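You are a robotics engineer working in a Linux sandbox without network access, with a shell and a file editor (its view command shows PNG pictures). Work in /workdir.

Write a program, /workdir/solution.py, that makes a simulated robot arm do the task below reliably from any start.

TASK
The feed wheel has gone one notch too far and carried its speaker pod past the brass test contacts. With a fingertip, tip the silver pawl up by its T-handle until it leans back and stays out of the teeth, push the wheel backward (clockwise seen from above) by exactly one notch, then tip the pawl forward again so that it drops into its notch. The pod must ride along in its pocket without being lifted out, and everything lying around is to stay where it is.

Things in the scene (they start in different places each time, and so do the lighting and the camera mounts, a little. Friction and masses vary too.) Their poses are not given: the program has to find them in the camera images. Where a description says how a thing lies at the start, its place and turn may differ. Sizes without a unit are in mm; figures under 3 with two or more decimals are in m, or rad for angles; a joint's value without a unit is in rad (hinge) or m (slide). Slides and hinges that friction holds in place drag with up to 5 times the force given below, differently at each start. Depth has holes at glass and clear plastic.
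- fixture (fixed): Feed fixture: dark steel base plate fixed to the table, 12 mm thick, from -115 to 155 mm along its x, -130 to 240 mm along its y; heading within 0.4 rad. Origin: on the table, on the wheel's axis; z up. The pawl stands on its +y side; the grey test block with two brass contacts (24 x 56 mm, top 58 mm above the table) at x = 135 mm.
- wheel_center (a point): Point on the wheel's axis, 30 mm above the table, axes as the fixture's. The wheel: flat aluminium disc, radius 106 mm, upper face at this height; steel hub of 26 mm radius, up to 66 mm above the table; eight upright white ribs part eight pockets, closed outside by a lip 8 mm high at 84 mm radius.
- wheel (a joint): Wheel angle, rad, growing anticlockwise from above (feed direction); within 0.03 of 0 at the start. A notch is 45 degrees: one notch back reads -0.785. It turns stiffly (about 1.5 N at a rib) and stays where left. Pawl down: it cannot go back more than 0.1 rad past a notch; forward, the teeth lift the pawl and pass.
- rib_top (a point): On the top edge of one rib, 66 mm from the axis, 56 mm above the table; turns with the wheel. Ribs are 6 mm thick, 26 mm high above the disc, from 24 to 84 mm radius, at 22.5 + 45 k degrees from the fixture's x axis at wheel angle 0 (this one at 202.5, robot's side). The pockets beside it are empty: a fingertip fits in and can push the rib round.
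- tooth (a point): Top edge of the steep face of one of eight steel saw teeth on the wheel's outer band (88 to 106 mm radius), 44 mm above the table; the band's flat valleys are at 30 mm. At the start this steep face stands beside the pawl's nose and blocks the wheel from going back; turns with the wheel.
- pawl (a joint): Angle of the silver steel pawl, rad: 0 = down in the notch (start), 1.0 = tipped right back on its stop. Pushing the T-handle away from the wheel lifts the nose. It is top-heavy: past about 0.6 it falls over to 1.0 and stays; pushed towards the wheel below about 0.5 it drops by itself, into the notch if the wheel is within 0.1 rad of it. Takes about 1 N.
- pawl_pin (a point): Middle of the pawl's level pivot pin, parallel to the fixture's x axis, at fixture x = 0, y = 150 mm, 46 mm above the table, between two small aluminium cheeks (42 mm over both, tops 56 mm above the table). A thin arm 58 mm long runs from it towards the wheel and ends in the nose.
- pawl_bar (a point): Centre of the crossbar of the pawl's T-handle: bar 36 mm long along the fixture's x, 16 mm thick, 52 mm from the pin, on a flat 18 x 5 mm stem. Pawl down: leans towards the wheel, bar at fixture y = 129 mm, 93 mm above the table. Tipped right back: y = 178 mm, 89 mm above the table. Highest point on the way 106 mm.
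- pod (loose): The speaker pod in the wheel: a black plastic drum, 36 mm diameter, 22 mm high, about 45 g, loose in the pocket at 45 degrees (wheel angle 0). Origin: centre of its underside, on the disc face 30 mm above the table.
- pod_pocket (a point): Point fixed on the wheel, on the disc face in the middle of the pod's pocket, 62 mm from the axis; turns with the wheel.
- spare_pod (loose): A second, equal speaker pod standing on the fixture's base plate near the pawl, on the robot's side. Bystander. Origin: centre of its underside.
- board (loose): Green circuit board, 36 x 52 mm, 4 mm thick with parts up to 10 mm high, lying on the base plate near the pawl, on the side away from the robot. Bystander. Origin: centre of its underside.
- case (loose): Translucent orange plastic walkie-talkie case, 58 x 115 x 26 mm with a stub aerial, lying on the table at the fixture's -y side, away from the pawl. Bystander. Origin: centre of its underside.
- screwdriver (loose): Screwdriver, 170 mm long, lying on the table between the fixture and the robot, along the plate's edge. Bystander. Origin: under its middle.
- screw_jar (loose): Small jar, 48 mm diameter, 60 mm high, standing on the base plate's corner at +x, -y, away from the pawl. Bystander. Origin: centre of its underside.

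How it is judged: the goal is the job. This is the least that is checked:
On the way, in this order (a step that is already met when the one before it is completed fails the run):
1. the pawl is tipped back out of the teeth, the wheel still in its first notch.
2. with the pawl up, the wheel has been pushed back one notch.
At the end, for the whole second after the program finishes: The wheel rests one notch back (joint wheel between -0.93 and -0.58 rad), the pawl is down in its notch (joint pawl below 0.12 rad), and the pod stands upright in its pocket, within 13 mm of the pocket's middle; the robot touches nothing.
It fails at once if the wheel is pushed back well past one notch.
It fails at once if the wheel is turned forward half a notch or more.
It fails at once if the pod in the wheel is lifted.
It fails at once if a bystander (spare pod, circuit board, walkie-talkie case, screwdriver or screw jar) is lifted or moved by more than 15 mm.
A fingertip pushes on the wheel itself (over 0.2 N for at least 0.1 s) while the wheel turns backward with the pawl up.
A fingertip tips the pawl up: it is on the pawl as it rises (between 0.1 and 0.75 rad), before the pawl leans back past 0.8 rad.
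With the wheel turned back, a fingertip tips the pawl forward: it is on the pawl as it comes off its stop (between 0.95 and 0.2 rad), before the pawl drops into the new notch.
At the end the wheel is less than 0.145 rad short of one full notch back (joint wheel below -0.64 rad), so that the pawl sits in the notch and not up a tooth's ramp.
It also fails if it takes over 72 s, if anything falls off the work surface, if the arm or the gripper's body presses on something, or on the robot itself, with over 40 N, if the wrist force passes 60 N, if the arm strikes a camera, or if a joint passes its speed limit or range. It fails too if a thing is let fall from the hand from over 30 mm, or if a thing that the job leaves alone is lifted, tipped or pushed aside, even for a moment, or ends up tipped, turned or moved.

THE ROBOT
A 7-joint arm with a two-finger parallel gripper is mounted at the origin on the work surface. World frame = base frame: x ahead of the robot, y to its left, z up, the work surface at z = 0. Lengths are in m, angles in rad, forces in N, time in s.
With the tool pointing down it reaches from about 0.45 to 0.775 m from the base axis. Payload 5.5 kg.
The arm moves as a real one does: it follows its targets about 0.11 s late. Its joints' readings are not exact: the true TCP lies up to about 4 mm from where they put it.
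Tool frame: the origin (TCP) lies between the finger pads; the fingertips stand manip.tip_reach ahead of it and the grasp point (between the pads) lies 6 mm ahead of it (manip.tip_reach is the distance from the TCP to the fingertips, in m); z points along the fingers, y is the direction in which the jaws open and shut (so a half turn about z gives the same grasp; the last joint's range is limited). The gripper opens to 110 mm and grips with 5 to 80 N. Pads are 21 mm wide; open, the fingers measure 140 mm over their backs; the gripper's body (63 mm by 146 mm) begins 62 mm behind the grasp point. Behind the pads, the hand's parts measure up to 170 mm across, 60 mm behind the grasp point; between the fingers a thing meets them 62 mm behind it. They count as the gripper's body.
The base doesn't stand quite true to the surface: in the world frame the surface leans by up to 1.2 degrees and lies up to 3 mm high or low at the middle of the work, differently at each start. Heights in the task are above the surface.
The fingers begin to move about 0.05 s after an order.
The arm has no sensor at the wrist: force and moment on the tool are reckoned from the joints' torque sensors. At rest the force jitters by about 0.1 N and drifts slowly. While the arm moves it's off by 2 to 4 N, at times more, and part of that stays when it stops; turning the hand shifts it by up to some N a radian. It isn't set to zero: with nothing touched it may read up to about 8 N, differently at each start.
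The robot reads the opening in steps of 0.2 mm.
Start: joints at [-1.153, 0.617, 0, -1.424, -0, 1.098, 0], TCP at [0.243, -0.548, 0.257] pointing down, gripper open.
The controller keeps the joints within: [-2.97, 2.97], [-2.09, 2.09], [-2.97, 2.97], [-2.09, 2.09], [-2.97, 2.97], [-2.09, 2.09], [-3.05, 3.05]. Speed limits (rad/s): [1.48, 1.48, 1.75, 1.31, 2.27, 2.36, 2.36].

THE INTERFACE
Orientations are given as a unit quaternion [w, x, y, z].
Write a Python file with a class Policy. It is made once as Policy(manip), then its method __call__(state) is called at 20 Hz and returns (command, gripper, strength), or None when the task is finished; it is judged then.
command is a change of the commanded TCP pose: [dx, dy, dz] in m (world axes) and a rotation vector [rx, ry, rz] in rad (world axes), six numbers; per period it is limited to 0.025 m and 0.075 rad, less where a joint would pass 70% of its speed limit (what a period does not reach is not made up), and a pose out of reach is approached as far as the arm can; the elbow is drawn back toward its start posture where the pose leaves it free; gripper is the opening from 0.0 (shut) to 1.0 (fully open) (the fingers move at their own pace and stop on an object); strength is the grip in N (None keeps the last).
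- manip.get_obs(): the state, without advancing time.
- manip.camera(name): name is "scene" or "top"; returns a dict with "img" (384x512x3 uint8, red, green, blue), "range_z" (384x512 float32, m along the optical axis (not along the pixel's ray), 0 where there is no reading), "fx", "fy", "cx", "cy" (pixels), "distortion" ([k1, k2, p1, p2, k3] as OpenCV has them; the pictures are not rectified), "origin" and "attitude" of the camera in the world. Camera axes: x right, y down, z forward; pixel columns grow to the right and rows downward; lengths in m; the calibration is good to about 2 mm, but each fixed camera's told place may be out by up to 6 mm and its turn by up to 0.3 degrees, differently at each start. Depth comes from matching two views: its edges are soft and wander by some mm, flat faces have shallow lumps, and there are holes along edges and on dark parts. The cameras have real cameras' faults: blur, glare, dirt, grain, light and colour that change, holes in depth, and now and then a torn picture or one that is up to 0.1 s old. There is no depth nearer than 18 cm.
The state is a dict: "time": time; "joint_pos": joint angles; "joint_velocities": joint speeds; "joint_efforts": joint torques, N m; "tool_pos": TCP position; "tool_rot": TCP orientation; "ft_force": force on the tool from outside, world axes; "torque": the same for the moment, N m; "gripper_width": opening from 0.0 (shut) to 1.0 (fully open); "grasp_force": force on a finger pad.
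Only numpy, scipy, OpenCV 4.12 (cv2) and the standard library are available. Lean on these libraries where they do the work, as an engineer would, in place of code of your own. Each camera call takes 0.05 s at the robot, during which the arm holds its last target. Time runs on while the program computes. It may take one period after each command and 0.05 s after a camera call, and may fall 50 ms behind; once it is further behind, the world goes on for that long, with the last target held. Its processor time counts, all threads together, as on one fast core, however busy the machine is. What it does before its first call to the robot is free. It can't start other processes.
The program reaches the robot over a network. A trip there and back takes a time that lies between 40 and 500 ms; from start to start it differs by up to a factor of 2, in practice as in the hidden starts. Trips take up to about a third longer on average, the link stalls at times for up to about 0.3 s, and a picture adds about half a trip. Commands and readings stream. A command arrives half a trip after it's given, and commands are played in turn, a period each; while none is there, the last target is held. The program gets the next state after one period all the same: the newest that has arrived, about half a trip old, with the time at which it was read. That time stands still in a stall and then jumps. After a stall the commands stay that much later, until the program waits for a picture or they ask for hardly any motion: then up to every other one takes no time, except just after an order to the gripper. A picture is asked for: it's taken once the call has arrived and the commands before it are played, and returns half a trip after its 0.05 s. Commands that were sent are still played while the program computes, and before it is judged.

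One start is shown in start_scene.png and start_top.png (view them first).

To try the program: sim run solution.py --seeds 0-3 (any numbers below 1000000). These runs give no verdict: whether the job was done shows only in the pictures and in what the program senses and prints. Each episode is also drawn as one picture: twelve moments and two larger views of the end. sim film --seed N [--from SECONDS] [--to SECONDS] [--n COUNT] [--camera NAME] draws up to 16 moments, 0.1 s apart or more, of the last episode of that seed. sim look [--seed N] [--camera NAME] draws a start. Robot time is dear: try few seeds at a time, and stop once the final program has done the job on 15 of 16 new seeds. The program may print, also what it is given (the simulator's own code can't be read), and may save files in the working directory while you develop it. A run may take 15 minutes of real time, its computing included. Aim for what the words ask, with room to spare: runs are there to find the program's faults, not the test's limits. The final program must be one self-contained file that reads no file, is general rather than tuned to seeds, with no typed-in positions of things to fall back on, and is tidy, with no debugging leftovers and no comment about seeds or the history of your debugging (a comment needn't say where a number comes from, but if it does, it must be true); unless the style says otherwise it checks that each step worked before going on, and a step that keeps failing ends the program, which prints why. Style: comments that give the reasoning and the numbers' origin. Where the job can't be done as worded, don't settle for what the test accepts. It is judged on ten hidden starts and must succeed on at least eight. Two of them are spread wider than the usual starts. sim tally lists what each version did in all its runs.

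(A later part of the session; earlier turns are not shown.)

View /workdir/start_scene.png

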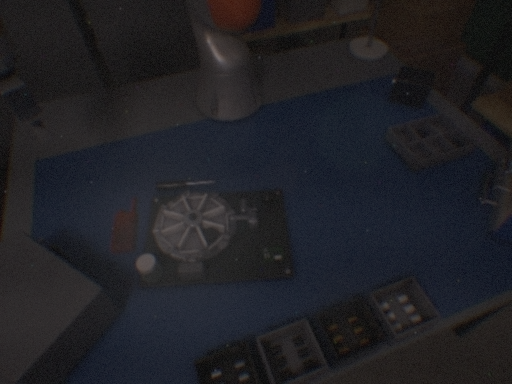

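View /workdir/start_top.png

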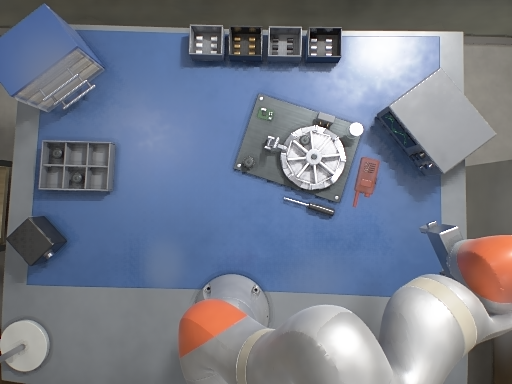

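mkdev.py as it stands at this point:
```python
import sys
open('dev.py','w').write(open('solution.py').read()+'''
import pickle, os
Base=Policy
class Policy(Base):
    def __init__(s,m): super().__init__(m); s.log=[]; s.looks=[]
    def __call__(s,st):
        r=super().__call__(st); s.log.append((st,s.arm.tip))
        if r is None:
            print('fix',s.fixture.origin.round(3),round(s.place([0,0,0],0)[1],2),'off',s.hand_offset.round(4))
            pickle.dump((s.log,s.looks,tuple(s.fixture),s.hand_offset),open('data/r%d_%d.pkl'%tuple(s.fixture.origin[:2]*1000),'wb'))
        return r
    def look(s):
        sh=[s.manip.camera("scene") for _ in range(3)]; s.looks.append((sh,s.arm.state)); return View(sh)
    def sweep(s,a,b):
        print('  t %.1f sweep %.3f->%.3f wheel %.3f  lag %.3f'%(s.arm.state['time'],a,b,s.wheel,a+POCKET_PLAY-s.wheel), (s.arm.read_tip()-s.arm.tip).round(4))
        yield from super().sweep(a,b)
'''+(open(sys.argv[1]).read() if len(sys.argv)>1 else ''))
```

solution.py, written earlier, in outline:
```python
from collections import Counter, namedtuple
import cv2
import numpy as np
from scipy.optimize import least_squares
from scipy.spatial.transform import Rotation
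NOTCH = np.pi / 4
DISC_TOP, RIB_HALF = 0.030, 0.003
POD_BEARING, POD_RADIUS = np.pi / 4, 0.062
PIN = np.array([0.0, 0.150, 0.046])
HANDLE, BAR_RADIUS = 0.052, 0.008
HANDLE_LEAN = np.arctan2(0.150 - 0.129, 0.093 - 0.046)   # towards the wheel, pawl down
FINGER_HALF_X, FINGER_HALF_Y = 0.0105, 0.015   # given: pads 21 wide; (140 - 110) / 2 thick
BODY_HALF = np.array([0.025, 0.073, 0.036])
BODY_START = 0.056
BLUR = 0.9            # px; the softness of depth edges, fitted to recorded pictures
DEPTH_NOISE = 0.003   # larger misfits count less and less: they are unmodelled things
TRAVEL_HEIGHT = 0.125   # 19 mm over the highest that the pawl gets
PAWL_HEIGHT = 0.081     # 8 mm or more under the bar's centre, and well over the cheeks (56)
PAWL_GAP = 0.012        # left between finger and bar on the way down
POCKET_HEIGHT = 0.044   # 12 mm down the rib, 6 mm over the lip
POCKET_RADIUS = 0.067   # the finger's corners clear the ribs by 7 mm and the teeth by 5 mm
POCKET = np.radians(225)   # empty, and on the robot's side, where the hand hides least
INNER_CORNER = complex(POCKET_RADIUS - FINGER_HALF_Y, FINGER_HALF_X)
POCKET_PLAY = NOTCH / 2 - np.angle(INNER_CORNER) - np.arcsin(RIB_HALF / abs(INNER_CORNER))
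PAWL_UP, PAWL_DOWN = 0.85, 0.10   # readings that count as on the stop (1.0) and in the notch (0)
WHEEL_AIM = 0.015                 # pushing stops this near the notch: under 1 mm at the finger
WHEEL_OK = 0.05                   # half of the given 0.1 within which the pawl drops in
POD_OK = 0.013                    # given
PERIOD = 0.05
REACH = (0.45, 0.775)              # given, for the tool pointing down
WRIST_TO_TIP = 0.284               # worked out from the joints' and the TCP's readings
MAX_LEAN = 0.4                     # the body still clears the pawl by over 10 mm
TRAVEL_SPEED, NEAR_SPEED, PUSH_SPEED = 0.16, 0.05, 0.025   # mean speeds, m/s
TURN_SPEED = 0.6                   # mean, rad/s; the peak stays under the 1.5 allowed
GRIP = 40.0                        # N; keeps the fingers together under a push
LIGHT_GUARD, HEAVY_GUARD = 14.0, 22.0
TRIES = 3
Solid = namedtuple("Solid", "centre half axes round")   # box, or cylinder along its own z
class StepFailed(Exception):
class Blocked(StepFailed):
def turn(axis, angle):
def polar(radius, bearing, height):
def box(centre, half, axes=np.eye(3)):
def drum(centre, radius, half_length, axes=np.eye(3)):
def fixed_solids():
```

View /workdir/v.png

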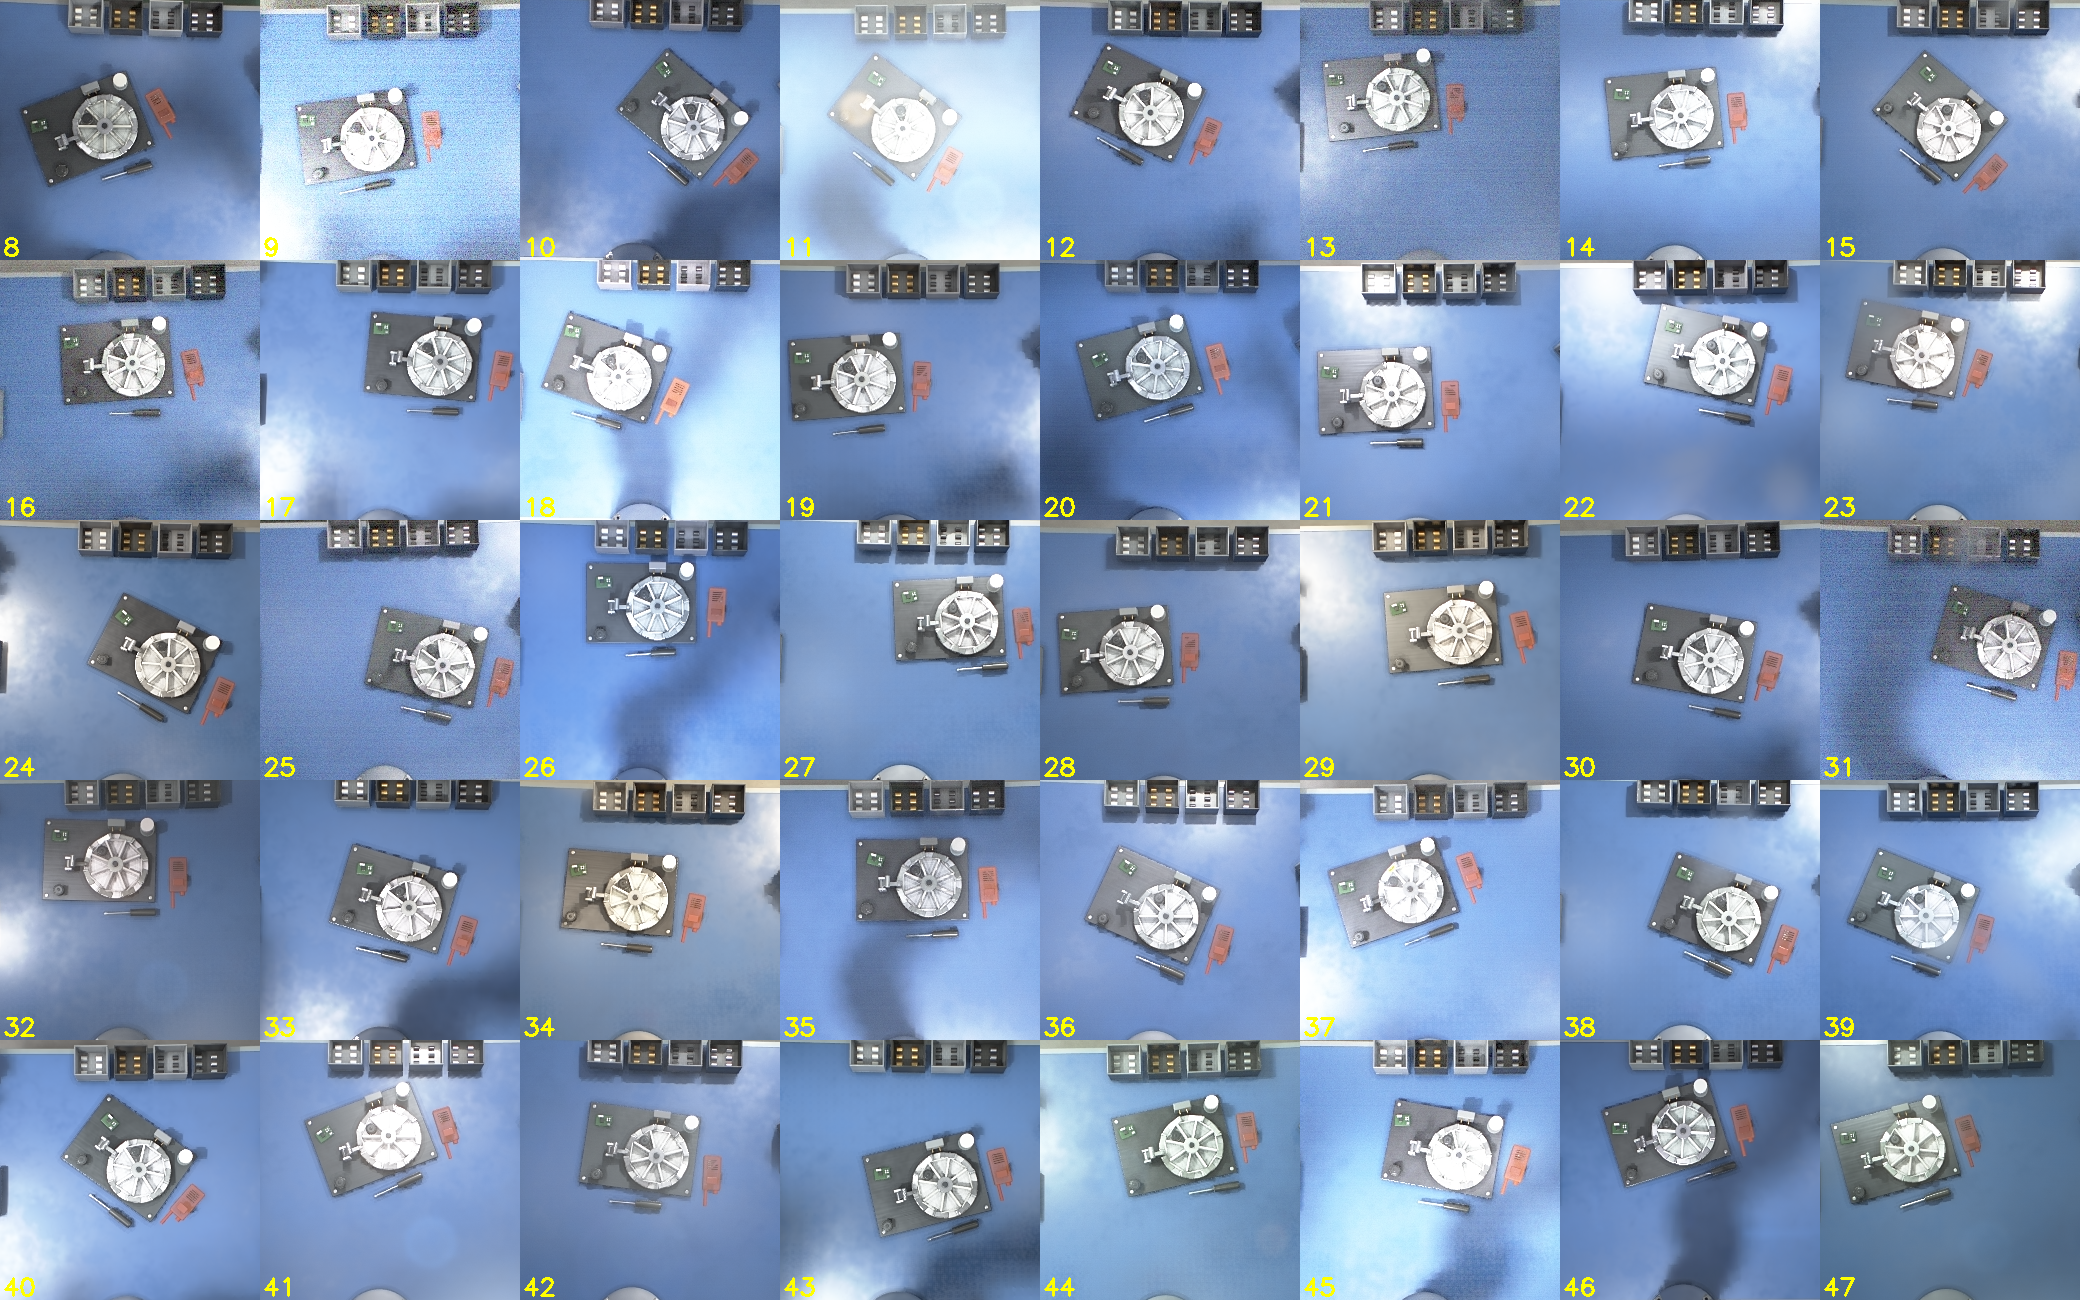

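```bash
cd /workdir; python3 - <<'E'
import glob,pickle
from solution import *
for f in sorted(glob.glob('data/p*.pkl')):
    P=View(pickle.load(open(f,'rb'))['top']).points.reshape(-1,3)
    Q=P[(P[:,2]>.09)&(P[:,0]>.42)&(P[:,0]<.8)&(P[:,1]<-.28)&(P[:,1]>-.7)]
    print(np.percentile(Q[:,2],98).round(3),Q[np.argsort(Q[:,1])[-5]].round(3),Q[np.argsort(np.hypot(Q[:,0],Q[:,1]))[5]].round(3))
E
python3 mkdev.py inj.txt; sim run dev.py --seeds 7;python3 mkdev.py; for s in 10 31 43; do sim run dev.py --seeds $s; done
```

```text
0.137 [ 0.651 -0.473  0.095] [ 0.508 -0.569  0.105]
0.132 [ 0.657 -0.471  0.118] [ 0.511 -0.564  0.095]
0.132 [ 0.665 -0.467  0.121] [ 0.514 -0.565  0.092]
0.126 [ 0.652 -0.457  0.114] [ 0.513 -0.55   0.096]
0.133 [ 0.659 -0.465  0.132] [ 0.515 -0.56   0.101]
0.131 [ 0.656 -0.468  0.102] [ 0.502 -0.567  0.101]
0.119 [ 0.652 -0.47   0.101] [ 0.481 -0.591  0.098]
seed 7: ran (52.81 s, 0.89 s of it while the program computed)
  peaks (forces smoothed over 0.04 s; joint_speed as a share of its limit): {'wrist_N': 4.38, 'joint_speed': 0.42}
  printed:
    After 'raise the pawl': wheel -0.013 rad, pawl 0.01 rad.
    After 'raise the pawl': wheel -0.013 rad, pawl 1.01 rad.
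      t 24.6 sweep -0.013->-0.772 wheel -0.013  lag 0.137 [-0.     -0.      0.0002]
    Trying to push the wheel, the wheel did not follow the finger (it reads -0.01 rad).
    After 'push the wheel': wheel -0.011 rad, pawl 1.01 rad.
      t 35.5 sweep -0.011->-0.772 wheel -0.011  lag 0.137 [-0.     -0.      0.0002]
      t 37.6 sweep -0.772->-0.950 wheel -0.608  lag -0.028 [-0.0002 -0.0002 -0.0001]
      t 38.8 sweep -0.950->-0.881 wheel -0.774  lag -0.039 [-0.0003 -0.0001 -0.0001]
    After 'push the wheel': wheel -0.774 rad, pawl 1.02 rad.
    After 'drop the pawl': wheel -0.779 rad, pawl 0.01 rad.
    Done: one notch back, pawl down, pod 1 mm from its pocket's middle.
    fix [0.489 0.005 0.005] -0.67 off [-0.0019  0.0039  0.0027]
seed 7 drawn, picture: /workdir/pics/film_17_7.png
1 run
seed 10: ran (36.67 s, 0.69 s of it while the program computed)
  peaks (forces smoothed over 0.04 s; joint_speed as a share of its limit): {'wrist_N': 9.04, 'joint_speed': 0.46}
  printed:
    After 'raise the pawl': wheel 0.003 rad, pawl 0.99 rad.
      t 17.7 sweep 0.003->-0.772 wheel 0.003  lag 0.137 [-0.      0.      0.0003]
      t 20.5 sweep -0.772->-0.902 wheel -0.656  lag 0.021 [-0.     -0.0005  0.    ]
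      t 22.4 sweep -0.902->-0.833 wheel -0.783  lag 0.018 [-0.0001 -0.0005  0.    ]
    After 'push the wheel': wheel -0.786 rad, pawl 0.99 rad.
    After 'drop the pawl': wheel -0.785 rad, pawl 0.02 rad.
    Done: one notch back, pawl down, pod 1 mm from its pocket's middle.
    fix [ 0.503 -0.177  0.001] -0.67 off [-0.      0.0065  0.001 ]
seed 10 drawn, picture: /workdir/pics/film_18_10.png
1 run
seed 31: ran (35.28 s, 0.81 s of it while the program computed)
  peaks (forces smoothed over 0.04 s; joint_speed as a share of its limit): {'wrist_N': 9.43, 'joint_speed': 0.49}
  printed:
    After 'raise the pawl': wheel 0.019 rad, pawl 0.98 rad.
      t 17.0 sweep 0.019->-0.772 wheel 0.019  lag 0.137 [-0.      0.      0.0003]
      t 19.9 sweep -0.772->-0.921 wheel -0.637  lag 0.001 [ 0.0003 -0.0007  0.0002]
      t 21.5 sweep -0.921->-0.852 wheel -0.784  lag 0.000 [ 0.0003 -0.0007  0.0002]
    After 'push the wheel': wheel -0.787 rad, pawl 0.98 rad.
    After 'drop the pawl': wheel -0.785 rad, pawl 0.01 rad.
    Done: one notch back, pawl down, pod 1 mm from its pocket's middle.
    fix [ 0.539 -0.24   0.004] -0.26 off [-0.0033  0.0005  0.0049]
seed 31 drawn, picture: /workdir/pics/film_19_31.png
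1 run
seed 43: ran (35.2 s, 0.53 s of it while the program computed)
  peaks (forces smoothed over 0.04 s; joint_speed as a share of its limit): {'wrist_N': 5.94, 'joint_speed': 0.46}
  printed:
    After 'raise the pawl': wheel 0.005 rad, pawl 1.01 rad.
      t 17.4 sweep 0.005->-0.772 wheel 0.005  lag 0.137 [-0.      0.      0.0002]
      t 19.8 sweep -0.772->-0.917 wheel -0.640  lag 0.005 [ 0.0001 -0.0003  0.0001]
      t 21.1 sweep -0.917->-0.849 wheel -0.794  lag 0.014 [ 0.0001 -0.0003  0.0001]
    After 'push the wheel': wheel -0.795 rad, pawl 1.00 rad.
    After 'drop the pawl': wheel -0.797 rad, pawl 0.01 rad.
    Done: one notch back, pawl down, pod 1 mm from its pocket's middle.
    fix [ 0.46  -0.139  0.004] 0.25 off [-0.0025  0.0058  0.0036]
seed 43 drawn, picture: /workdir/pics/film_20_43.png
1 run
```

View /workdir/pics/film_19_31.png

View /workdir/pics/film_20_43.png

```bash
cd /workdir; python3 - <<'E'
import glob,pickle,numpy as np
for f in sorted(glob.glob('data/r*.pkl')):
    log=pickle.load(open(f,'rb'))[0]; q=np.array([s['joint_pos'] for s,_ in log]); print(f,abs(q).max(0).round(2),q[:,5].min().round(2))
E
cat solution.py
```

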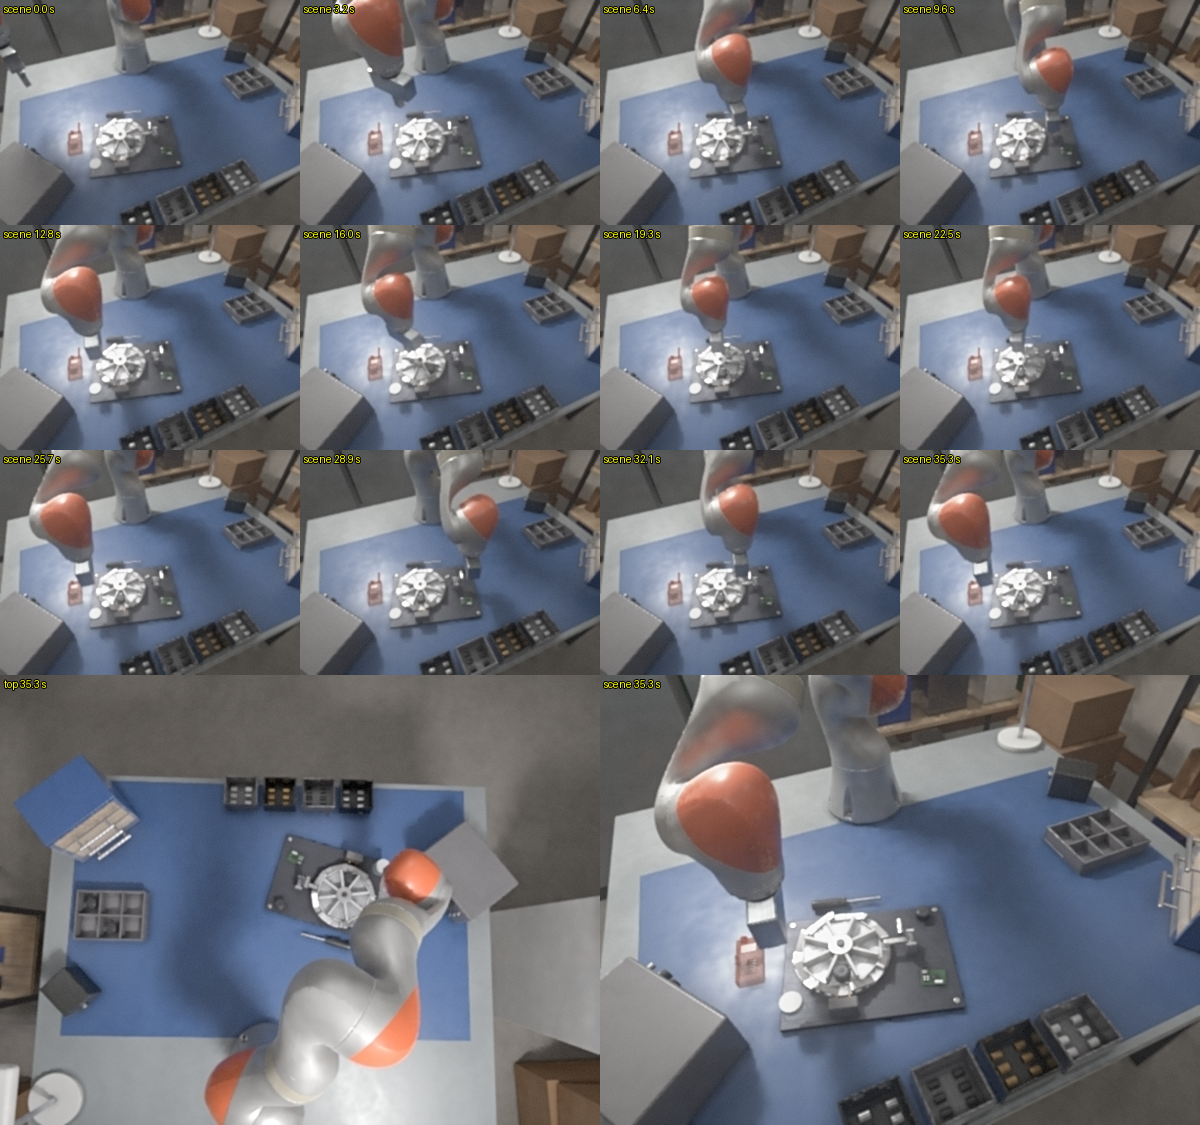

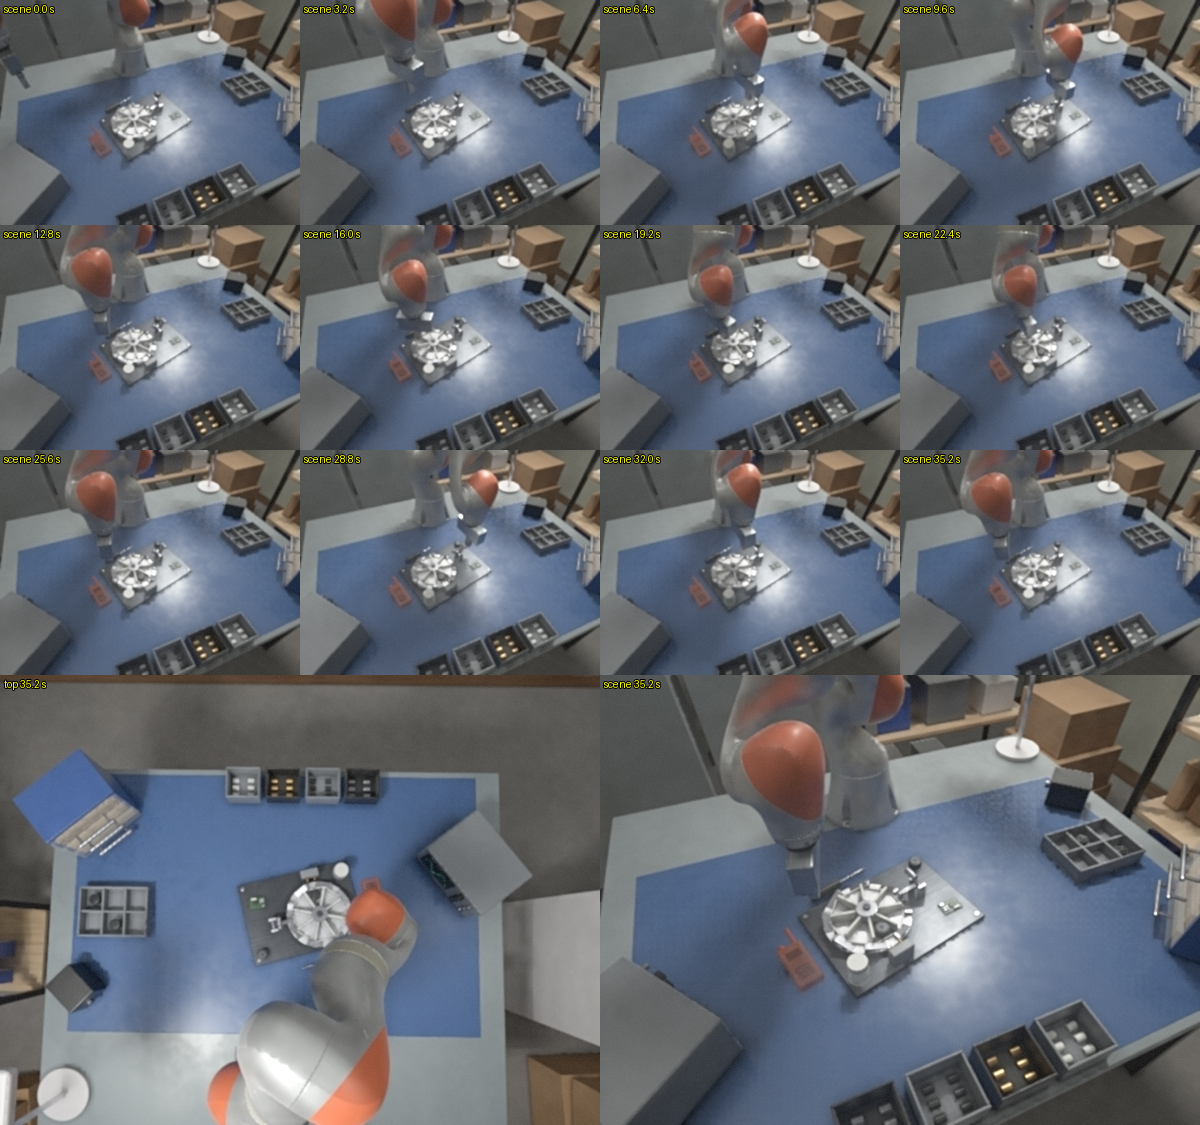

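```text
data/r459_-139.pkl [1.15 0.72 0.19 1.98 0.16 1.1  1.47] 0.48
data/r488_4.pkl [1.15 0.9  0.17 1.98 0.21 1.1  2.48] 0.5
data/r503_-177.pkl [1.15 0.9  0.19 1.92 0.17 1.1  2.18] 0.51
data/r535_85.pkl [1.15 0.91 0.32 1.77 0.28 1.1  2.13] 0.59
data/r539_-240.pkl [1.15 0.84 0.14 1.75 0.14 1.1  1.76] 0.6
data/r547_18.pkl [1.15 0.83 0.26 1.84 0.22 1.1  1.87] 0.56
data/r572_-6.pkl [1.15 0.8  0.15 1.81 0.15 1.1  1.8 ] 0.58
data/r572_8.pkl [1.15 1.08 0.23 1.81 0.21 1.11 1.9 ] 0.57
data/r578_-111.pkl [1.15 1.13 0.22 1.74 0.2  1.16 1.99] 0.62
data/r590_0.pkl [1.15 0.9  0.14 1.74 0.15 1.1  1.95] 0.61
data/r596_106.pkl [1.15 0.88 0.16 1.7  0.15 1.11 1.71] 0.64
"""Put the feed wheel back one notch: pawl up, wheel back, pawl down.

The shut fingers are used as one fingertip. Everything is measured by ray-casting
the known shapes and fitting them to depth pictures. The scene camera does the
measuring, as the arm hides the wheel from the top one; it also measures the
hand, so that its own mounting error and the arm's error drop out.

Lengths are in m and angles in rad. "Given" marks a figure from the task's text.
"""
from collections import Counter, namedtuple

import cv2
import numpy as np
from scipy.optimize import least_squares
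from scipy.spatial.transform import Rotation

# ---- The fixture, in its own frame (given) ----
NOTCH = np.pi / 4
DISC_TOP, RIB_HALF = 0.030, 0.003
POD_BEARING, POD_RADIUS = np.pi / 4, 0.062
PIN = np.array([0.0, 0.150, 0.046])
HANDLE, BAR_RADIUS = 0.052, 0.008
HANDLE_LEAN = np.arctan2(0.150 - 0.129, 0.093 - 0.046)   # towards the wheel, pawl down

# ---- The hand ----
FINGER_HALF_X, FINGER_HALF_Y = 0.0105, 0.015   # given: pads 21 wide; (140 - 110) / 2 thick
# The body's length and its start, 56 mm behind the TCP, are given; the width and
# height of its housing were measured in depth pictures.
BODY_HALF = np.array([0.025, 0.073, 0.036])
BODY_START = 0.056

# ---- Depth pictures ----
BLUR = 0.9            # px; the softness of depth edges, fitted to recorded pictures
DEPTH_NOISE = 0.003   # larger misfits count less and less: they are unmodelled things

# ---- Fingertip places, in the fixture's frame ----
TRAVEL_HEIGHT = 0.125   # 19 mm over the highest that the pawl gets
PAWL_HEIGHT = 0.081     # 8 mm or more under the bar's centre, and well over the cheeks (56)
PAWL_GAP = 0.012        # left between finger and bar on the way down
POCKET_HEIGHT = 0.044   # 12 mm down the rib, 6 mm over the lip
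POCKET_RADIUS = 0.067   # the finger's corners clear the ribs by 7 mm and the teeth by 5 mm
POCKET = np.radians(225)   # empty, and on the robot's side, where the hand hides least
# The angle the finger covers from the pocket's middle until its inner corner meets a rib.
INNER_CORNER = complex(POCKET_RADIUS - FINGER_HALF_Y, FINGER_HALF_X)
POCKET_PLAY = NOTCH / 2 - np.angle(INNER_CORNER) - np.arcsin(RIB_HALF / abs(INNER_CORNER))

# ---- Goals ----
PAWL_UP, PAWL_DOWN = 0.85, 0.10   # readings that count as on the stop (1.0) and in the notch (0)
WHEEL_AIM = 0.015                 # pushing stops this near the notch: under 1 mm at the finger
WHEEL_OK = 0.05                   # half of the given 0.1 within which the pawl drops in
POD_OK = 0.013                    # given

# ---- Motion ----
PERIOD = 0.05
REACH = (0.45, 0.775)              # given, for the tool pointing down
WRIST_TO_TIP = 0.284               # worked out from the joints' and the TCP's readings
MAX_LEAN = 0.4                     # the body still clears the pawl by over 10 mm
TRAVEL_SPEED, NEAR_SPEED, PUSH_SPEED = 0.16, 0.05, 0.025   # mean speeds, m/s
TURN_SPEED = 0.6                   # mean, rad/s; the peak stays under the 1.5 allowed
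GRIP = 40.0                        # N; keeps the fingers together under a push
# Force changes that mean an obstacle: what the part may take (5 times the given
# 1 N at the pawl, or 1.5 N at a rib), plus the given 4 N of error, plus room.
LIGHT_GUARD, HEAVY_GUARD = 14.0, 22.0
TRIES = 3

Solid = namedtuple("Solid", "centre half axes round")   # box, or cylinder along its own z


class StepFailed(Exception):
    """A step cannot be completed; the message says why."""


class Blocked(StepFailed):
    """The hand did not get where it was sent."""


def turn(axis, angle):
    return Rotation.from_euler(axis, angle).as_matrix()


def polar(radius, bearing, height):
    return np.array([radius * np.cos(bearing), radius * np.sin(bearing), height])


# --------------------------------------------------------------------- shapes

def box(centre, half, axes=np.eye(3)):
    return Solid(np.asarray(centre, float), np.asarray(half, float), axes, False)


def drum(centre, radius, half_length, axes=np.eye(3)):
    return Solid(np.asarray(centre, float), np.array([radius, radius, half_length]), axes, True)


def fixed_solids():
    """Table, plate, test block, pawl cheeks, disc and hub.

    Sizes here and below are given, or else estimated from depth pictures.
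    """
    return [box((0, 0, -0.01), (1, 1, 0.01)),
            box((0.020, 0.055, 0.006), (0.135, 0.185, 0.006)),
            box((0.135, 0, 0.035), (0.012, 0.028, 0.023)),
            box((0.016, 0.150, 0.034), (0.005, 0.010, 0.022)),
            box((-0.016, 0.150, 0.034), (0.005, 0.010, 0.022)),
            drum((0, 0, DISC_TOP - 0.005), 0.106, 0.005),
            drum((0, 0, 0.045), 0.026, 0.015)]


def wheel_solids(angle, pod_shift=(0, 0)):
    """The eight ribs and the pod, which tells one notch from the next."""
    ribs = [box(polar(0.054, a, 0.043), (0.030, RIB_HALF, 0.013), turn("z", a))
            for a in angle + NOTCH * (np.arange(8) + 0.5)]
    pod = polar(POD_RADIUS, POD_BEARING + angle, DISC_TOP + 0.011) + [*pod_shift, 0]
    return ribs + [drum(pod, 0.018, 0.011)]


def bar_centre(angle):
    return PIN + turn("x", HANDLE_LEAN - angle) @ [0, 0, HANDLE]


def pawl_solids(angle):
    """Crossbar, stem and arm."""
    bar, arm_axes = bar_centre(angle), turn("x", -angle)
    return [drum(bar, BAR_RADIUS, 0.018, turn("y", np.pi / 2)),
            box((PIN + bar) / 2, (0.009, 0.0025, HANDLE / 2), turn("x", HANDLE_LEAN - angle)),
            box(PIN + arm_axes @ [0, -0.029, 0], (0.005, 0.029, 0.004), arm_axes)]


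class Frame(namedtuple("Frame", "origin axes")):
    def to_world(self, points):
        return self.origin + np.asarray(points) @ self.axes.T

    def from_world(self, points):
        return (np.asarray(points) - self.origin) @ self.axes


def ray_cast(eye, rays, solids):
    """Depth of the first solid along each ray; inf where there is none."""
    depth = np.full(len(rays), np.inf)
    ray_square = np.einsum("ij,ij->i", rays, rays)
    for solid in solids:
        # Only rays through the solid's bounding sphere need the exact test.
        to_centre = solid.centre - eye
        miss = to_centre @ to_centre - (rays @ to_centre) ** 2 / ray_square
        near = np.flatnonzero(miss < solid.half @ solid.half)
        start, way = -to_centre @ solid.axes, solid.axes.T @ rays[near].T
        with np.errstate(divide="ignore", invalid="ignore"):
            middle, span = -start[:, None] / way, solid.half[:, None] / np.abs(way)
            if solid.round:
                square = way[0] ** 2 + way[1] ** 2
                middle[:2] = -(start[:2] @ way[:2]) / square
                span[:2] = np.sqrt(middle[0] ** 2
                                   - (start[:2] @ start[:2] - solid.half[0] ** 2) / square)
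            enter = (middle - span).max(axis=0)
            hit = enter < (middle + span).min(axis=0)
        depth[near[hit]] = np.minimum(depth[near[hit]], enter[hit])
    return depth


# ----------------------------------------------------------------- perception

class View:
    """One camera's depth: the median of three shots, which outvotes a torn one."""

    def __init__(self, shots):
        shot = shots[0]
        self.eye = np.asarray(shot["origin"], float)
        axes = Rotation.from_quat(shot["attitude"], scalar_first=True).as_matrix()
        matrix = np.array([[shot["fx"], 0, shot["cx"]], [0, shot["fy"], shot["cy"]], [0, 0, 1]])
        rows, cols = shot["range_z"].shape
        pixels = np.dstack(np.meshgrid(np.arange(cols), np.arange(rows))).astype(np.float32)
        plane = cv2.undistortPoints(pixels.reshape(-1, 1, 2), matrix, np.asarray(shot["distortion"]))
        self.rays = np.dstack([plane.reshape(rows, cols, 2), np.ones((rows, cols))]) @ axes.T
        self.depth = np.median([s["range_z"] for s in shots], axis=0)
        self.depth[self.depth == 0] = np.nan
        self.points = self.eye + self.rays * self.depth[..., None]


class Patch:
    """The pixels of a view that a fit may use, and a model's misfit on them."""

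    def __init__(self, view, mask, what):
        mask = mask & np.isfinite(view.depth)
        if mask.sum() < 200:
            raise StepFailed(f"the camera does not see the {what}")
        left, top, width, height = cv2.boundingRect(cv2.dilate(mask.astype(np.uint8), np.ones((7, 7))))
        window = np.s_[top:top + height, left:left + width]
        self.eye, self.rays, self.mask = view.eye, view.rays[window].reshape(-1, 3), mask[window]
        self.depth = view.depth[window][self.mask]

    def cast(self, frame, solids):
        return ray_cast(frame.from_world(self.eye), self.rays @ frame.axes, solids)

    def misfit(self, model_depth):
        """Model minus measurement, with the model blurred as the camera blurs."""
        image = np.minimum(model_depth, self.depth.max() + 0.1).reshape(self.mask.shape)
        return cv2.GaussianBlur(image, (0, 0), BLUR)[self.mask] - self.depth


def cost(misfit):
    return np.log1p((misfit / DEPTH_NOISE) ** 2).sum()


def refine(misfit, start, steps):
    """Robust least squares. A ray-cast picture changes pixel by pixel, so slopes
    are taken over `steps` (about half a pixel), not over a vanishing step."""
    def slopes(x):
        return np.transpose([(misfit(x + d) - misfit(x - d)) / (2 * d.sum()) for d in np.diag(steps)])

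    return least_squares(misfit, start, slopes, loss="cauchy", f_scale=DEPTH_NOISE,
                         x_scale=steps, ftol=1e-4, max_nfev=12).x


def fit_table(view):
    """A frame on the work surface, above the world's origin and with its heading."""
    x, y, z = view.points[::3, ::3].reshape(-1, 3).T
    # The arm's reach, and as high or low as lean and camera errors can put the surface.
    keep = (np.abs(np.hypot(x, y) - 0.6) < 0.3) & (x > np.abs(y)) & (np.abs(z) < 0.04)
    if keep.sum() < 500:
        raise StepFailed("the camera does not see the work surface")
    terms, z = np.c_[x[keep], y[keep], np.ones(keep.sum())], z[keep]
    plane = least_squares(lambda p: terms @ p - z, [0, 0, np.median(z)], lambda p: terms,
                          loss="cauchy", f_scale=0.002).x
    lean = Rotation.from_rotvec([plane[1], -plane[0], 0]).as_matrix()
    return Frame(np.array([0, 0, plane[2]]), lean)


def search_fixture(view, table):
    """Match the fixture's height map over the whole table: x, y and heading."""
    cell, half, corner = 0.004, 45.5, np.array([0.1, -0.6])
    points = table.from_world(view.points[np.isfinite(view.depth)])
    edges = [c + cell * (np.arange(n) - 0.5) for c, n in zip(corner, (251, 301))]
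    count, total = (cv2.GaussianBlur(np.histogram2d(*points[:, :2].T, edges, weights=w)[0], (0, 0), 1)
                    for w in (None, np.clip(points[:, 2], 0, 0.11)))
    heights = (total / (count + 1e-3)).astype(np.float32)

    # The template is the model as seen from far above. Its even size avoids an
    # exactly vertical ray, which the ray caster would divide by zero on.
    far, ticks = 100.0, cell * np.arange(-half, half + 1)
    grid = np.dstack([*np.meshgrid(ticks, ticks, indexing="ij"), np.full((len(ticks),) * 2, -far)])
    solids = fixed_solids() + wheel_solids(0) + pawl_solids(0)
    matches = []
    for heading in np.arange(-1.2, 1.2, 0.04):   # the given 0.4, with room for wide starts
        depth = ray_cast(np.array([0, 0, far]), grid.reshape(-1, 3) @ turn("z", heading) / far, solids)
        template = cv2.GaussianBlur((far - depth).reshape(grid.shape[:2]).astype(np.float32), (0, 0), 1)
        _, score, _, (col, row) = cv2.minMaxLoc(cv2.matchTemplate(heights, template, cv2.TM_CCOEFF_NORMED))
        matches.append((score, *(corner + cell * (np.array([row, col]) + half)), heading))
    score, *pose = max(matches)
    if score < 0.65:   # the fixture scores about 0.85
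        raise StepFailed(f"the fixture was not found (best match {score:.2f})")
    return pose


def fit_fixture(view):
    """The fixture's frame as this camera sees it; the wheel's angle is fitted along."""
    table = fit_table(view)
    x, y, heading = search_fixture(view, table)

    def frame(p):
        return Frame(table.to_world(p[:3]), table.axes @ turn("z", p[3]))

    start = np.array([x, y, 0, heading, 0])
    local = frame(start).from_world(view.points)
    on_plate = (np.abs(local - [0.020, 0.055, 0.05]) < [0.150, 0.200, 0.07]).all(axis=-1)
    patch = Patch(view, on_plate, "fixture")
    still = fixed_solids() + pawl_solids(0)
    fit = refine(lambda p: patch.misfit(patch.cast(frame(p), still + wheel_solids(p[4]))),
                 start, [0.001, 0.001, 0.001, 0.008, 0.015])
    return frame(fit)


def best_angle(patch, fixture, solids_at, angles):
    """The angle whose model fits best, from a parabola through the five best neighbours."""
    behind = patch.cast(fixture, fixed_solids())
    costs = [cost(patch.misfit(np.minimum(behind, patch.cast(fixture, solids_at(a))))) for a in angles]
    best = int(np.clip(np.argmin(costs), 2, len(angles) - 3))
    near = np.s_[best - 2:best + 3]
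    bend, slope, _ = np.polyfit(angles[near], costs[near], 2)
    if bend <= 0:
        return angles[np.argmin(costs)]
    return float(np.clip(-slope / (2 * bend), angles[best - 2], angles[best + 2]))


def wheel_patch(view, fixture):
    """Inside the lip, and no higher than the hub, which leaves out the hand's body."""
    local = fixture.from_world(view.points)
    return Patch(view, (np.hypot(local[..., 0], local[..., 1]) < 0.084) & (local[..., 2] < 0.066), "wheel")


def measure_wheel(view, fixture):
    return best_angle(wheel_patch(view, fixture), fixture, wheel_solids, np.arange(-1.1, 0.2, 0.015))


def measure_pod(view, fixture, wheel):
    """The pod's distance from its pocket's middle; inf if the pocket looks empty."""
    patch = wheel_patch(view, fixture)

    def misfit(shift):
        return patch.misfit(patch.cast(fixture, fixed_solids() + wheel_solids(wheel, shift)))

    shift = refine(misfit, np.zeros(2), [0.001, 0.001])
    elsewhere = (1, 0)
    return np.linalg.norm(shift) if cost(misfit(shift)) < cost(misfit(elsewhere)) else np.inf


def measure_pawl(view, fixture):
    local = fixture.from_world(view.points)
    mask = (np.abs(local - [0, 0.155, 0.055]) < [0.08, 0.08, 0.06]).all(axis=-1)
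    return best_angle(Patch(view, mask, "pawl"), fixture, pawl_solids, np.arange(-0.15, 1.16, 0.03))


def measure_hand(view, tool):
    """Where the camera sees the hand, minus where the joints put it.

    A side, an end and the top of the body's housing fix one direction each.
    """
    body_centre = np.array([0, 0, -BODY_START - BODY_HALF[2]])
    points = tool.from_world(view.points) - body_centre
    points = points[(np.abs(points) < BODY_HALF + 0.02).all(axis=-1)]   # all errors: under 20 mm
    facing = np.sign(tool.from_world(view.eye) - body_centre)
    points = points * facing   # the faces in view now lie at +BODY_HALF
    shift = np.zeros(3)
    for band in (0.02, 0.008, 0.004, 0.004):
        for axis in range(3):
            inside = BODY_HALF - np.abs(points - shift)
            # Keep 8 mm off the face's soft edges, and on top off the wrist as well.
            on_face = (np.abs(points[:, axis] - shift[axis] - BODY_HALF[axis]) < band) \
                & (np.delete(inside, axis, axis=1) > 0.008).all(axis=1)
            if axis == 2:
                on_face &= inside[:, 1] < 0.025
            if on_face.sum() < 10:
                raise StepFailed("the camera does not see the hand where the joints put it")
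            shift[axis] = np.median(points[on_face, axis]) - BODY_HALF[axis]
    return tool.axes @ (shift * facing)


# --------------------------------------------------------------------- motion

class Arm:
    """Moves of the fingertip, pointing down where reach allows. Each is a generator of commands.

    `yaw` is the heading of the finger's 21 mm side; its 30 mm side lies across it.
    """

    def __init__(self, state, tip_reach):
        self.state, self.tip_reach = state, tip_reach
        self.adopt_reading()

    def tool(self):
        return Frame(np.array(self.state["tool_pos"]),
                     Rotation.from_quat(self.state["tool_rot"], scalar_first=True).as_matrix())

    def read_tip(self):
        return self.tool().to_world([0, 0, self.tip_reach])

    def error(self):
        return np.linalg.norm(self.read_tip() - self.tip)

    def adopt_reading(self):
        """Commands are changes of a target that is not reported; at rest it is the reading."""
        tool = self.tool()
        self.position, self.axes = tool
        self.tip, self.yaw = self.read_tip(), np.arctan2(-tool.axes[1, 0], -tool.axes[0, 0])

    def command(self, tip, yaw):
        # For a tip too near the base or too far from it, lean so that the wrist stays in reach.
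        radius = np.hypot(*tip[:2])
        lean = np.clip((np.clip(radius, *REACH) - radius) / WRIST_TO_TIP, -MAX_LEAN, MAX_LEAN)
        leaning = Rotation.from_rotvec(lean * np.array([-tip[1], tip[0], 0]) / radius).as_matrix()
        axes = leaning @ turn("z", yaw) @ turn("y", np.pi)
        position = tip - self.tip_reach * axes[:, 2]
        change = np.r_[position - self.position, Rotation.from_matrix(axes @ self.axes.T).as_rotvec()]
        self.position, self.axes, self.tip, self.yaw = position, axes, tip, yaw
        return change, 0.0, GRIP

    def hold(self):
        return self.command(self.tip, self.yaw)

    def follow(self, path, speed, guard=np.inf):
        """Ease along path(0..1) -> (tip, yaw), and wait until the arm has caught up."""
        tips, yaws = zip(*map(path, np.linspace(0, 1, 9)))
        length = np.linalg.norm(np.diff(tips, axis=0), axis=1).sum()
        duration = max(length / speed, abs(yaws[-1] - yaws[0]) / TURN_SPEED, 0.4)
        resting_force = np.array(self.state["ft_force"])
        for u in np.linspace(0, 1, int(duration / PERIOD) + 1)[1:]:
            yield self.command(*path(u * u * (3 - 2 * u)))
            yield from self.check_force(resting_force, guard)

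        # A loaded arm stops a little short. Standing for 0.5 s of the readings' own
        # time then counts as arrived, which a stall of the link (0.3 s) cannot fake.
        stood_at, since = self.read_tip(), self.state["time"]
        while self.error() > 0.0004 and self.state["time"] - since < 0.5:
            yield self.hold()
            yield from self.check_force(resting_force, guard)
            if np.linalg.norm(self.read_tip() - stood_at) > 0.0002:
                stood_at, since = self.read_tip(), self.state["time"]
        shortfall = self.error()
        if shortfall > 0.001:
            # More than a push bends the arm: it met a limit of reach or speed, and
            # the controller does not make that up.
            self.adopt_reading()
        if shortfall > 0.004 and np.isfinite(guard):
            raise Blocked(f"the finger stopped {shortfall * 1000:.0f} mm short")

    def check_force(self, resting_force, guard):
        force = np.linalg.norm(self.state["ft_force"] - resting_force)
        if force > guard:
            # The reading is late, so the target is already beyond it: take that back.
            yield from self.line(self.read_tip(), self.yaw, TRAVEL_SPEED)
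            raise Blocked(f"the finger met {force:.0f} N")

    def line(self, tip, yaw, speed, guard=np.inf):
        tip0, yaw0 = self.tip, self.yaw
        yield from self.follow(lambda u: (tip0 + u * (tip - tip0), yaw0 + u * (yaw - yaw0)), speed, guard)

    def swing(self, tip, yaw):
        """Go round the base at the present height, which keeps the path within reach."""
        ends = np.array([[np.hypot(*p[:2]), np.arctan2(p[1], p[0]), a]
                         for p, a in ((self.tip, self.yaw), (tip, yaw))])
        height = self.tip[2]

        def path(u):
            radius, bearing, heading = (1 - u) * ends[0] + u * ends[1]
            return polar(radius, bearing, height), heading

        yield from self.follow(path, TRAVEL_SPEED)


# -------------------------------------------------------------------- the job

class Policy:
    def __init__(self, manip):
        self.manip = manip
        self.arm = None
        self.fixture = None              # its frame, as the scene camera sees it
        self.azimuth = None              # the world bearing from the wheel to that camera
        self.hand_offset = np.zeros(3)   # the camera's place for the hand minus the joints'
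        self.wheel = self.pawl = None    # the angles last seen
        self.job = self.run()

    def __call__(self, state):
        if self.arm is None:
            self.arm = Arm(state, self.manip.tip_reach)
        self.arm.state = state
        try:
            return next(self.job, None)
        except StepFailed as failure:
            print(f"Stopped: {failure}.")
            return None

    def run(self):
        """Look, take the step that the pawl's and wheel's angles call for, and look again."""
        self.find_fixture()
        yield from self.calibrate_hand()
        tries = Counter()
        while step := self.next_step():
            name = step.__name__.replace("_", " ")
            if tries[name] == TRIES:
                raise StepFailed(f"could not {name} in {TRIES} tries")
            tries[name] += 1
            try:
                yield from step()
            except Blocked as failure:
                print(f"Trying to {name}, {failure}.")
                yield from self.rise()
                yield from self.calibrate_hand()
            yield from self.stand_aside()
            view = self.look()
            self.read_angles(view)
            print(f"After '{name}': wheel {self.wheel:.3f} rad, pawl {self.pawl:.2f} rad.")
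        pod = measure_pod(view, self.fixture, self.wheel)
        if pod > POD_OK:
            raise StepFailed("wheel and pawl are in place, but the pod is not seen in its pocket")
        print(f"Done: one notch back, pawl down, pod {pod * 1000:.0f} mm from its pocket's middle.")

    def next_step(self):
        if abs(self.wheel + NOTCH) > WHEEL_OK:
            return self.push_the_wheel if self.pawl > PAWL_UP else self.raise_the_pawl
        return self.drop_the_pawl if self.pawl > PAWL_DOWN else None

    # ---- looking

    def look(self):
        return View([self.manip.camera("scene") for _ in range(3)])

    def read_angles(self, view):
        self.wheel, self.pawl = measure_wheel(view, self.fixture), measure_pawl(view, self.fixture)

    def find_fixture(self):
        for _ in range(TRIES):
            view = self.look()
            try:
                self.fixture = fit_fixture(view)
                self.read_angles(view)
            except StepFailed as failure:
                reason = failure
                continue
            # Both start at about 0, so other readings betray a false fit.
            if abs(self.wheel) < 0.08 and abs(self.pawl) < 0.15:
                break
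            reason = f"the wheel reads {self.wheel:.2f} and the pawl {self.pawl:.2f} rad, not 0"
        else:
            raise StepFailed(f"at the start, {reason}")
        towards = view.eye - self.fixture.origin
        self.azimuth = np.arctan2(towards[1], towards[0])

    def stand_aside(self):
        """Wait 110 mm off the line of sight, across from the pawl, the hand's narrow end to the camera."""
        over_wheel, _ = self.place([0, 0, TRAVEL_HEIGHT], 0)
        aside = self.azimuth - np.pi / 2
        yield from self.travel(over_wheel + polar(0.110, aside, 0), aside)

    def calibrate_hand(self):
        """Show the hand to the camera over the wheel, a corner first so that two sides show."""
        spot, _ = self.place([0, 0, TRAVEL_HEIGHT], 0)
        if np.linalg.norm((spot - self.arm.tip)[:2]) > 0.25:   # still out at the start
            yield from self.arm.swing(spot, self.azimuth - np.pi / 4)
        # A dark face may give no depth; at another angle it catches other light.
        for corner in (-np.pi / 4, -np.pi / 3, np.pi / 4):
            yield from self.travel(spot, self.azimuth + corner)
            view = self.look()
            yield self.arm.hold()   # for a reading as new as the picture
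            try:
                self.hand_offset = measure_hand(view, self.arm.tool())
                return
            except StepFailed as failure:
                reason = failure
        raise reason

    # ---- moving in the fixture's frame

    def place(self, point, yaw):
        """The arm's tip and yaw for a point and yaw in the fixture's frame."""
        heading = np.arctan2(self.fixture.axes[1, 0], self.fixture.axes[0, 0])
        return self.fixture.to_world(point) - self.hand_offset, heading + yaw

    def in_pocket(self, angle, height=POCKET_HEIGHT):
        """The pocket's middle with the wheel at `angle`, the finger's long side radial."""
        bearing = POCKET + angle
        return self.place(polar(POCKET_RADIUS, bearing, height), bearing - 1.5 * np.pi)

    def travel(self, tip, yaw):
        yield from self.arm.line(tip, yaw, TRAVEL_SPEED, HEAVY_GUARD)

    def rise(self):
        height = self.fixture.from_world(self.arm.tip + self.hand_offset)[2]
        yield from self.arm.line(self.arm.tip + [0, 0, TRAVEL_HEIGHT - height], self.arm.yaw, 2 * NEAR_SPEED)

    # ---- the three steps

    def raise_the_pawl(self):
        # Well past the 0.6 where it falls over, and 9 mm short of pressing it on its stop.
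        yield from self.tip_pawl(0.8, side=-1)

    def drop_the_pawl(self):
        # Well below the 0.5 where it drops, and 12 mm short of pressing it into the notch.
        yield from self.tip_pawl(0.25, side=+1)

    def tip_pawl(self, angle, side):
        """Push the bar to `angle` from the wheel's side (-1) or the far side (+1).

        The finger's long side lies along the bar. That forgives most error sideways
        and leaves most room for the nose, which swings up behind the finger.
        """
        def beside_bar(pawl, gap, height):
            y = bar_centre(pawl)[1] + side * (BAR_RADIUS + FINGER_HALF_X + gap)
            return self.place([0, y, height], -np.pi / 2)

        yield from self.travel(*beside_bar(self.pawl, PAWL_GAP, TRAVEL_HEIGHT))
        yield from self.arm.line(*beside_bar(self.pawl, PAWL_GAP, PAWL_HEIGHT), NEAR_SPEED, LIGHT_GUARD)
        yield from self.arm.line(*beside_bar(angle, 0, PAWL_HEIGHT), PUSH_SPEED, LIGHT_GUARD)
        yield from self.rise()

    def push_the_wheel(self):
        """Push a rib round in shrinking strokes, reading the wheel after each."""
        way = np.sign(-NOTCH - self.wheel)   # backward, unless an earlier try went too far
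        finger = self.wheel
        yield from self.travel(*self.in_pocket(finger, TRAVEL_HEIGHT))
        yield from self.arm.line(*self.in_pocket(finger, 0.070), 2 * NEAR_SPEED, LIGHT_GUARD)
        yield from self.arm.line(*self.in_pocket(finger), PUSH_SPEED, LIGHT_GUARD)

        # The first stroke rests on the calibration alone, so it stops 0.15 rad (8 mm)
        # short. From then on the finger is on the rib and the wheel moves as it does.
        stroke = max(abs(NOTCH + self.wheel) - 0.15, 0) + POCKET_PLAY
        for _ in range(5):
            yield from self.sweep(finger, finger + way * stroke)
            finger += way * stroke
            seen = measure_wheel(self.look(), self.fixture)
            if abs(finger - way * POCKET_PLAY - seen) > 0.15:
                raise Blocked(f"the wheel did not follow the finger (it reads {seen:.2f} rad)")
            self.wheel = seen
            stroke = way * (-NOTCH - seen)
            if stroke < WHEEL_AIM:
                break
        # Come off the rib first, so that rising does not drag the wheel.
        yield from self.sweep(finger, finger - way * POCKET_PLAY / 2)
        yield from self.rise()

    def sweep(self, start, end):
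        yield from self.arm.follow(lambda u: self.in_pocket(start + u * (end - start)), PUSH_SPEED, HEAVY_GUARD)
```

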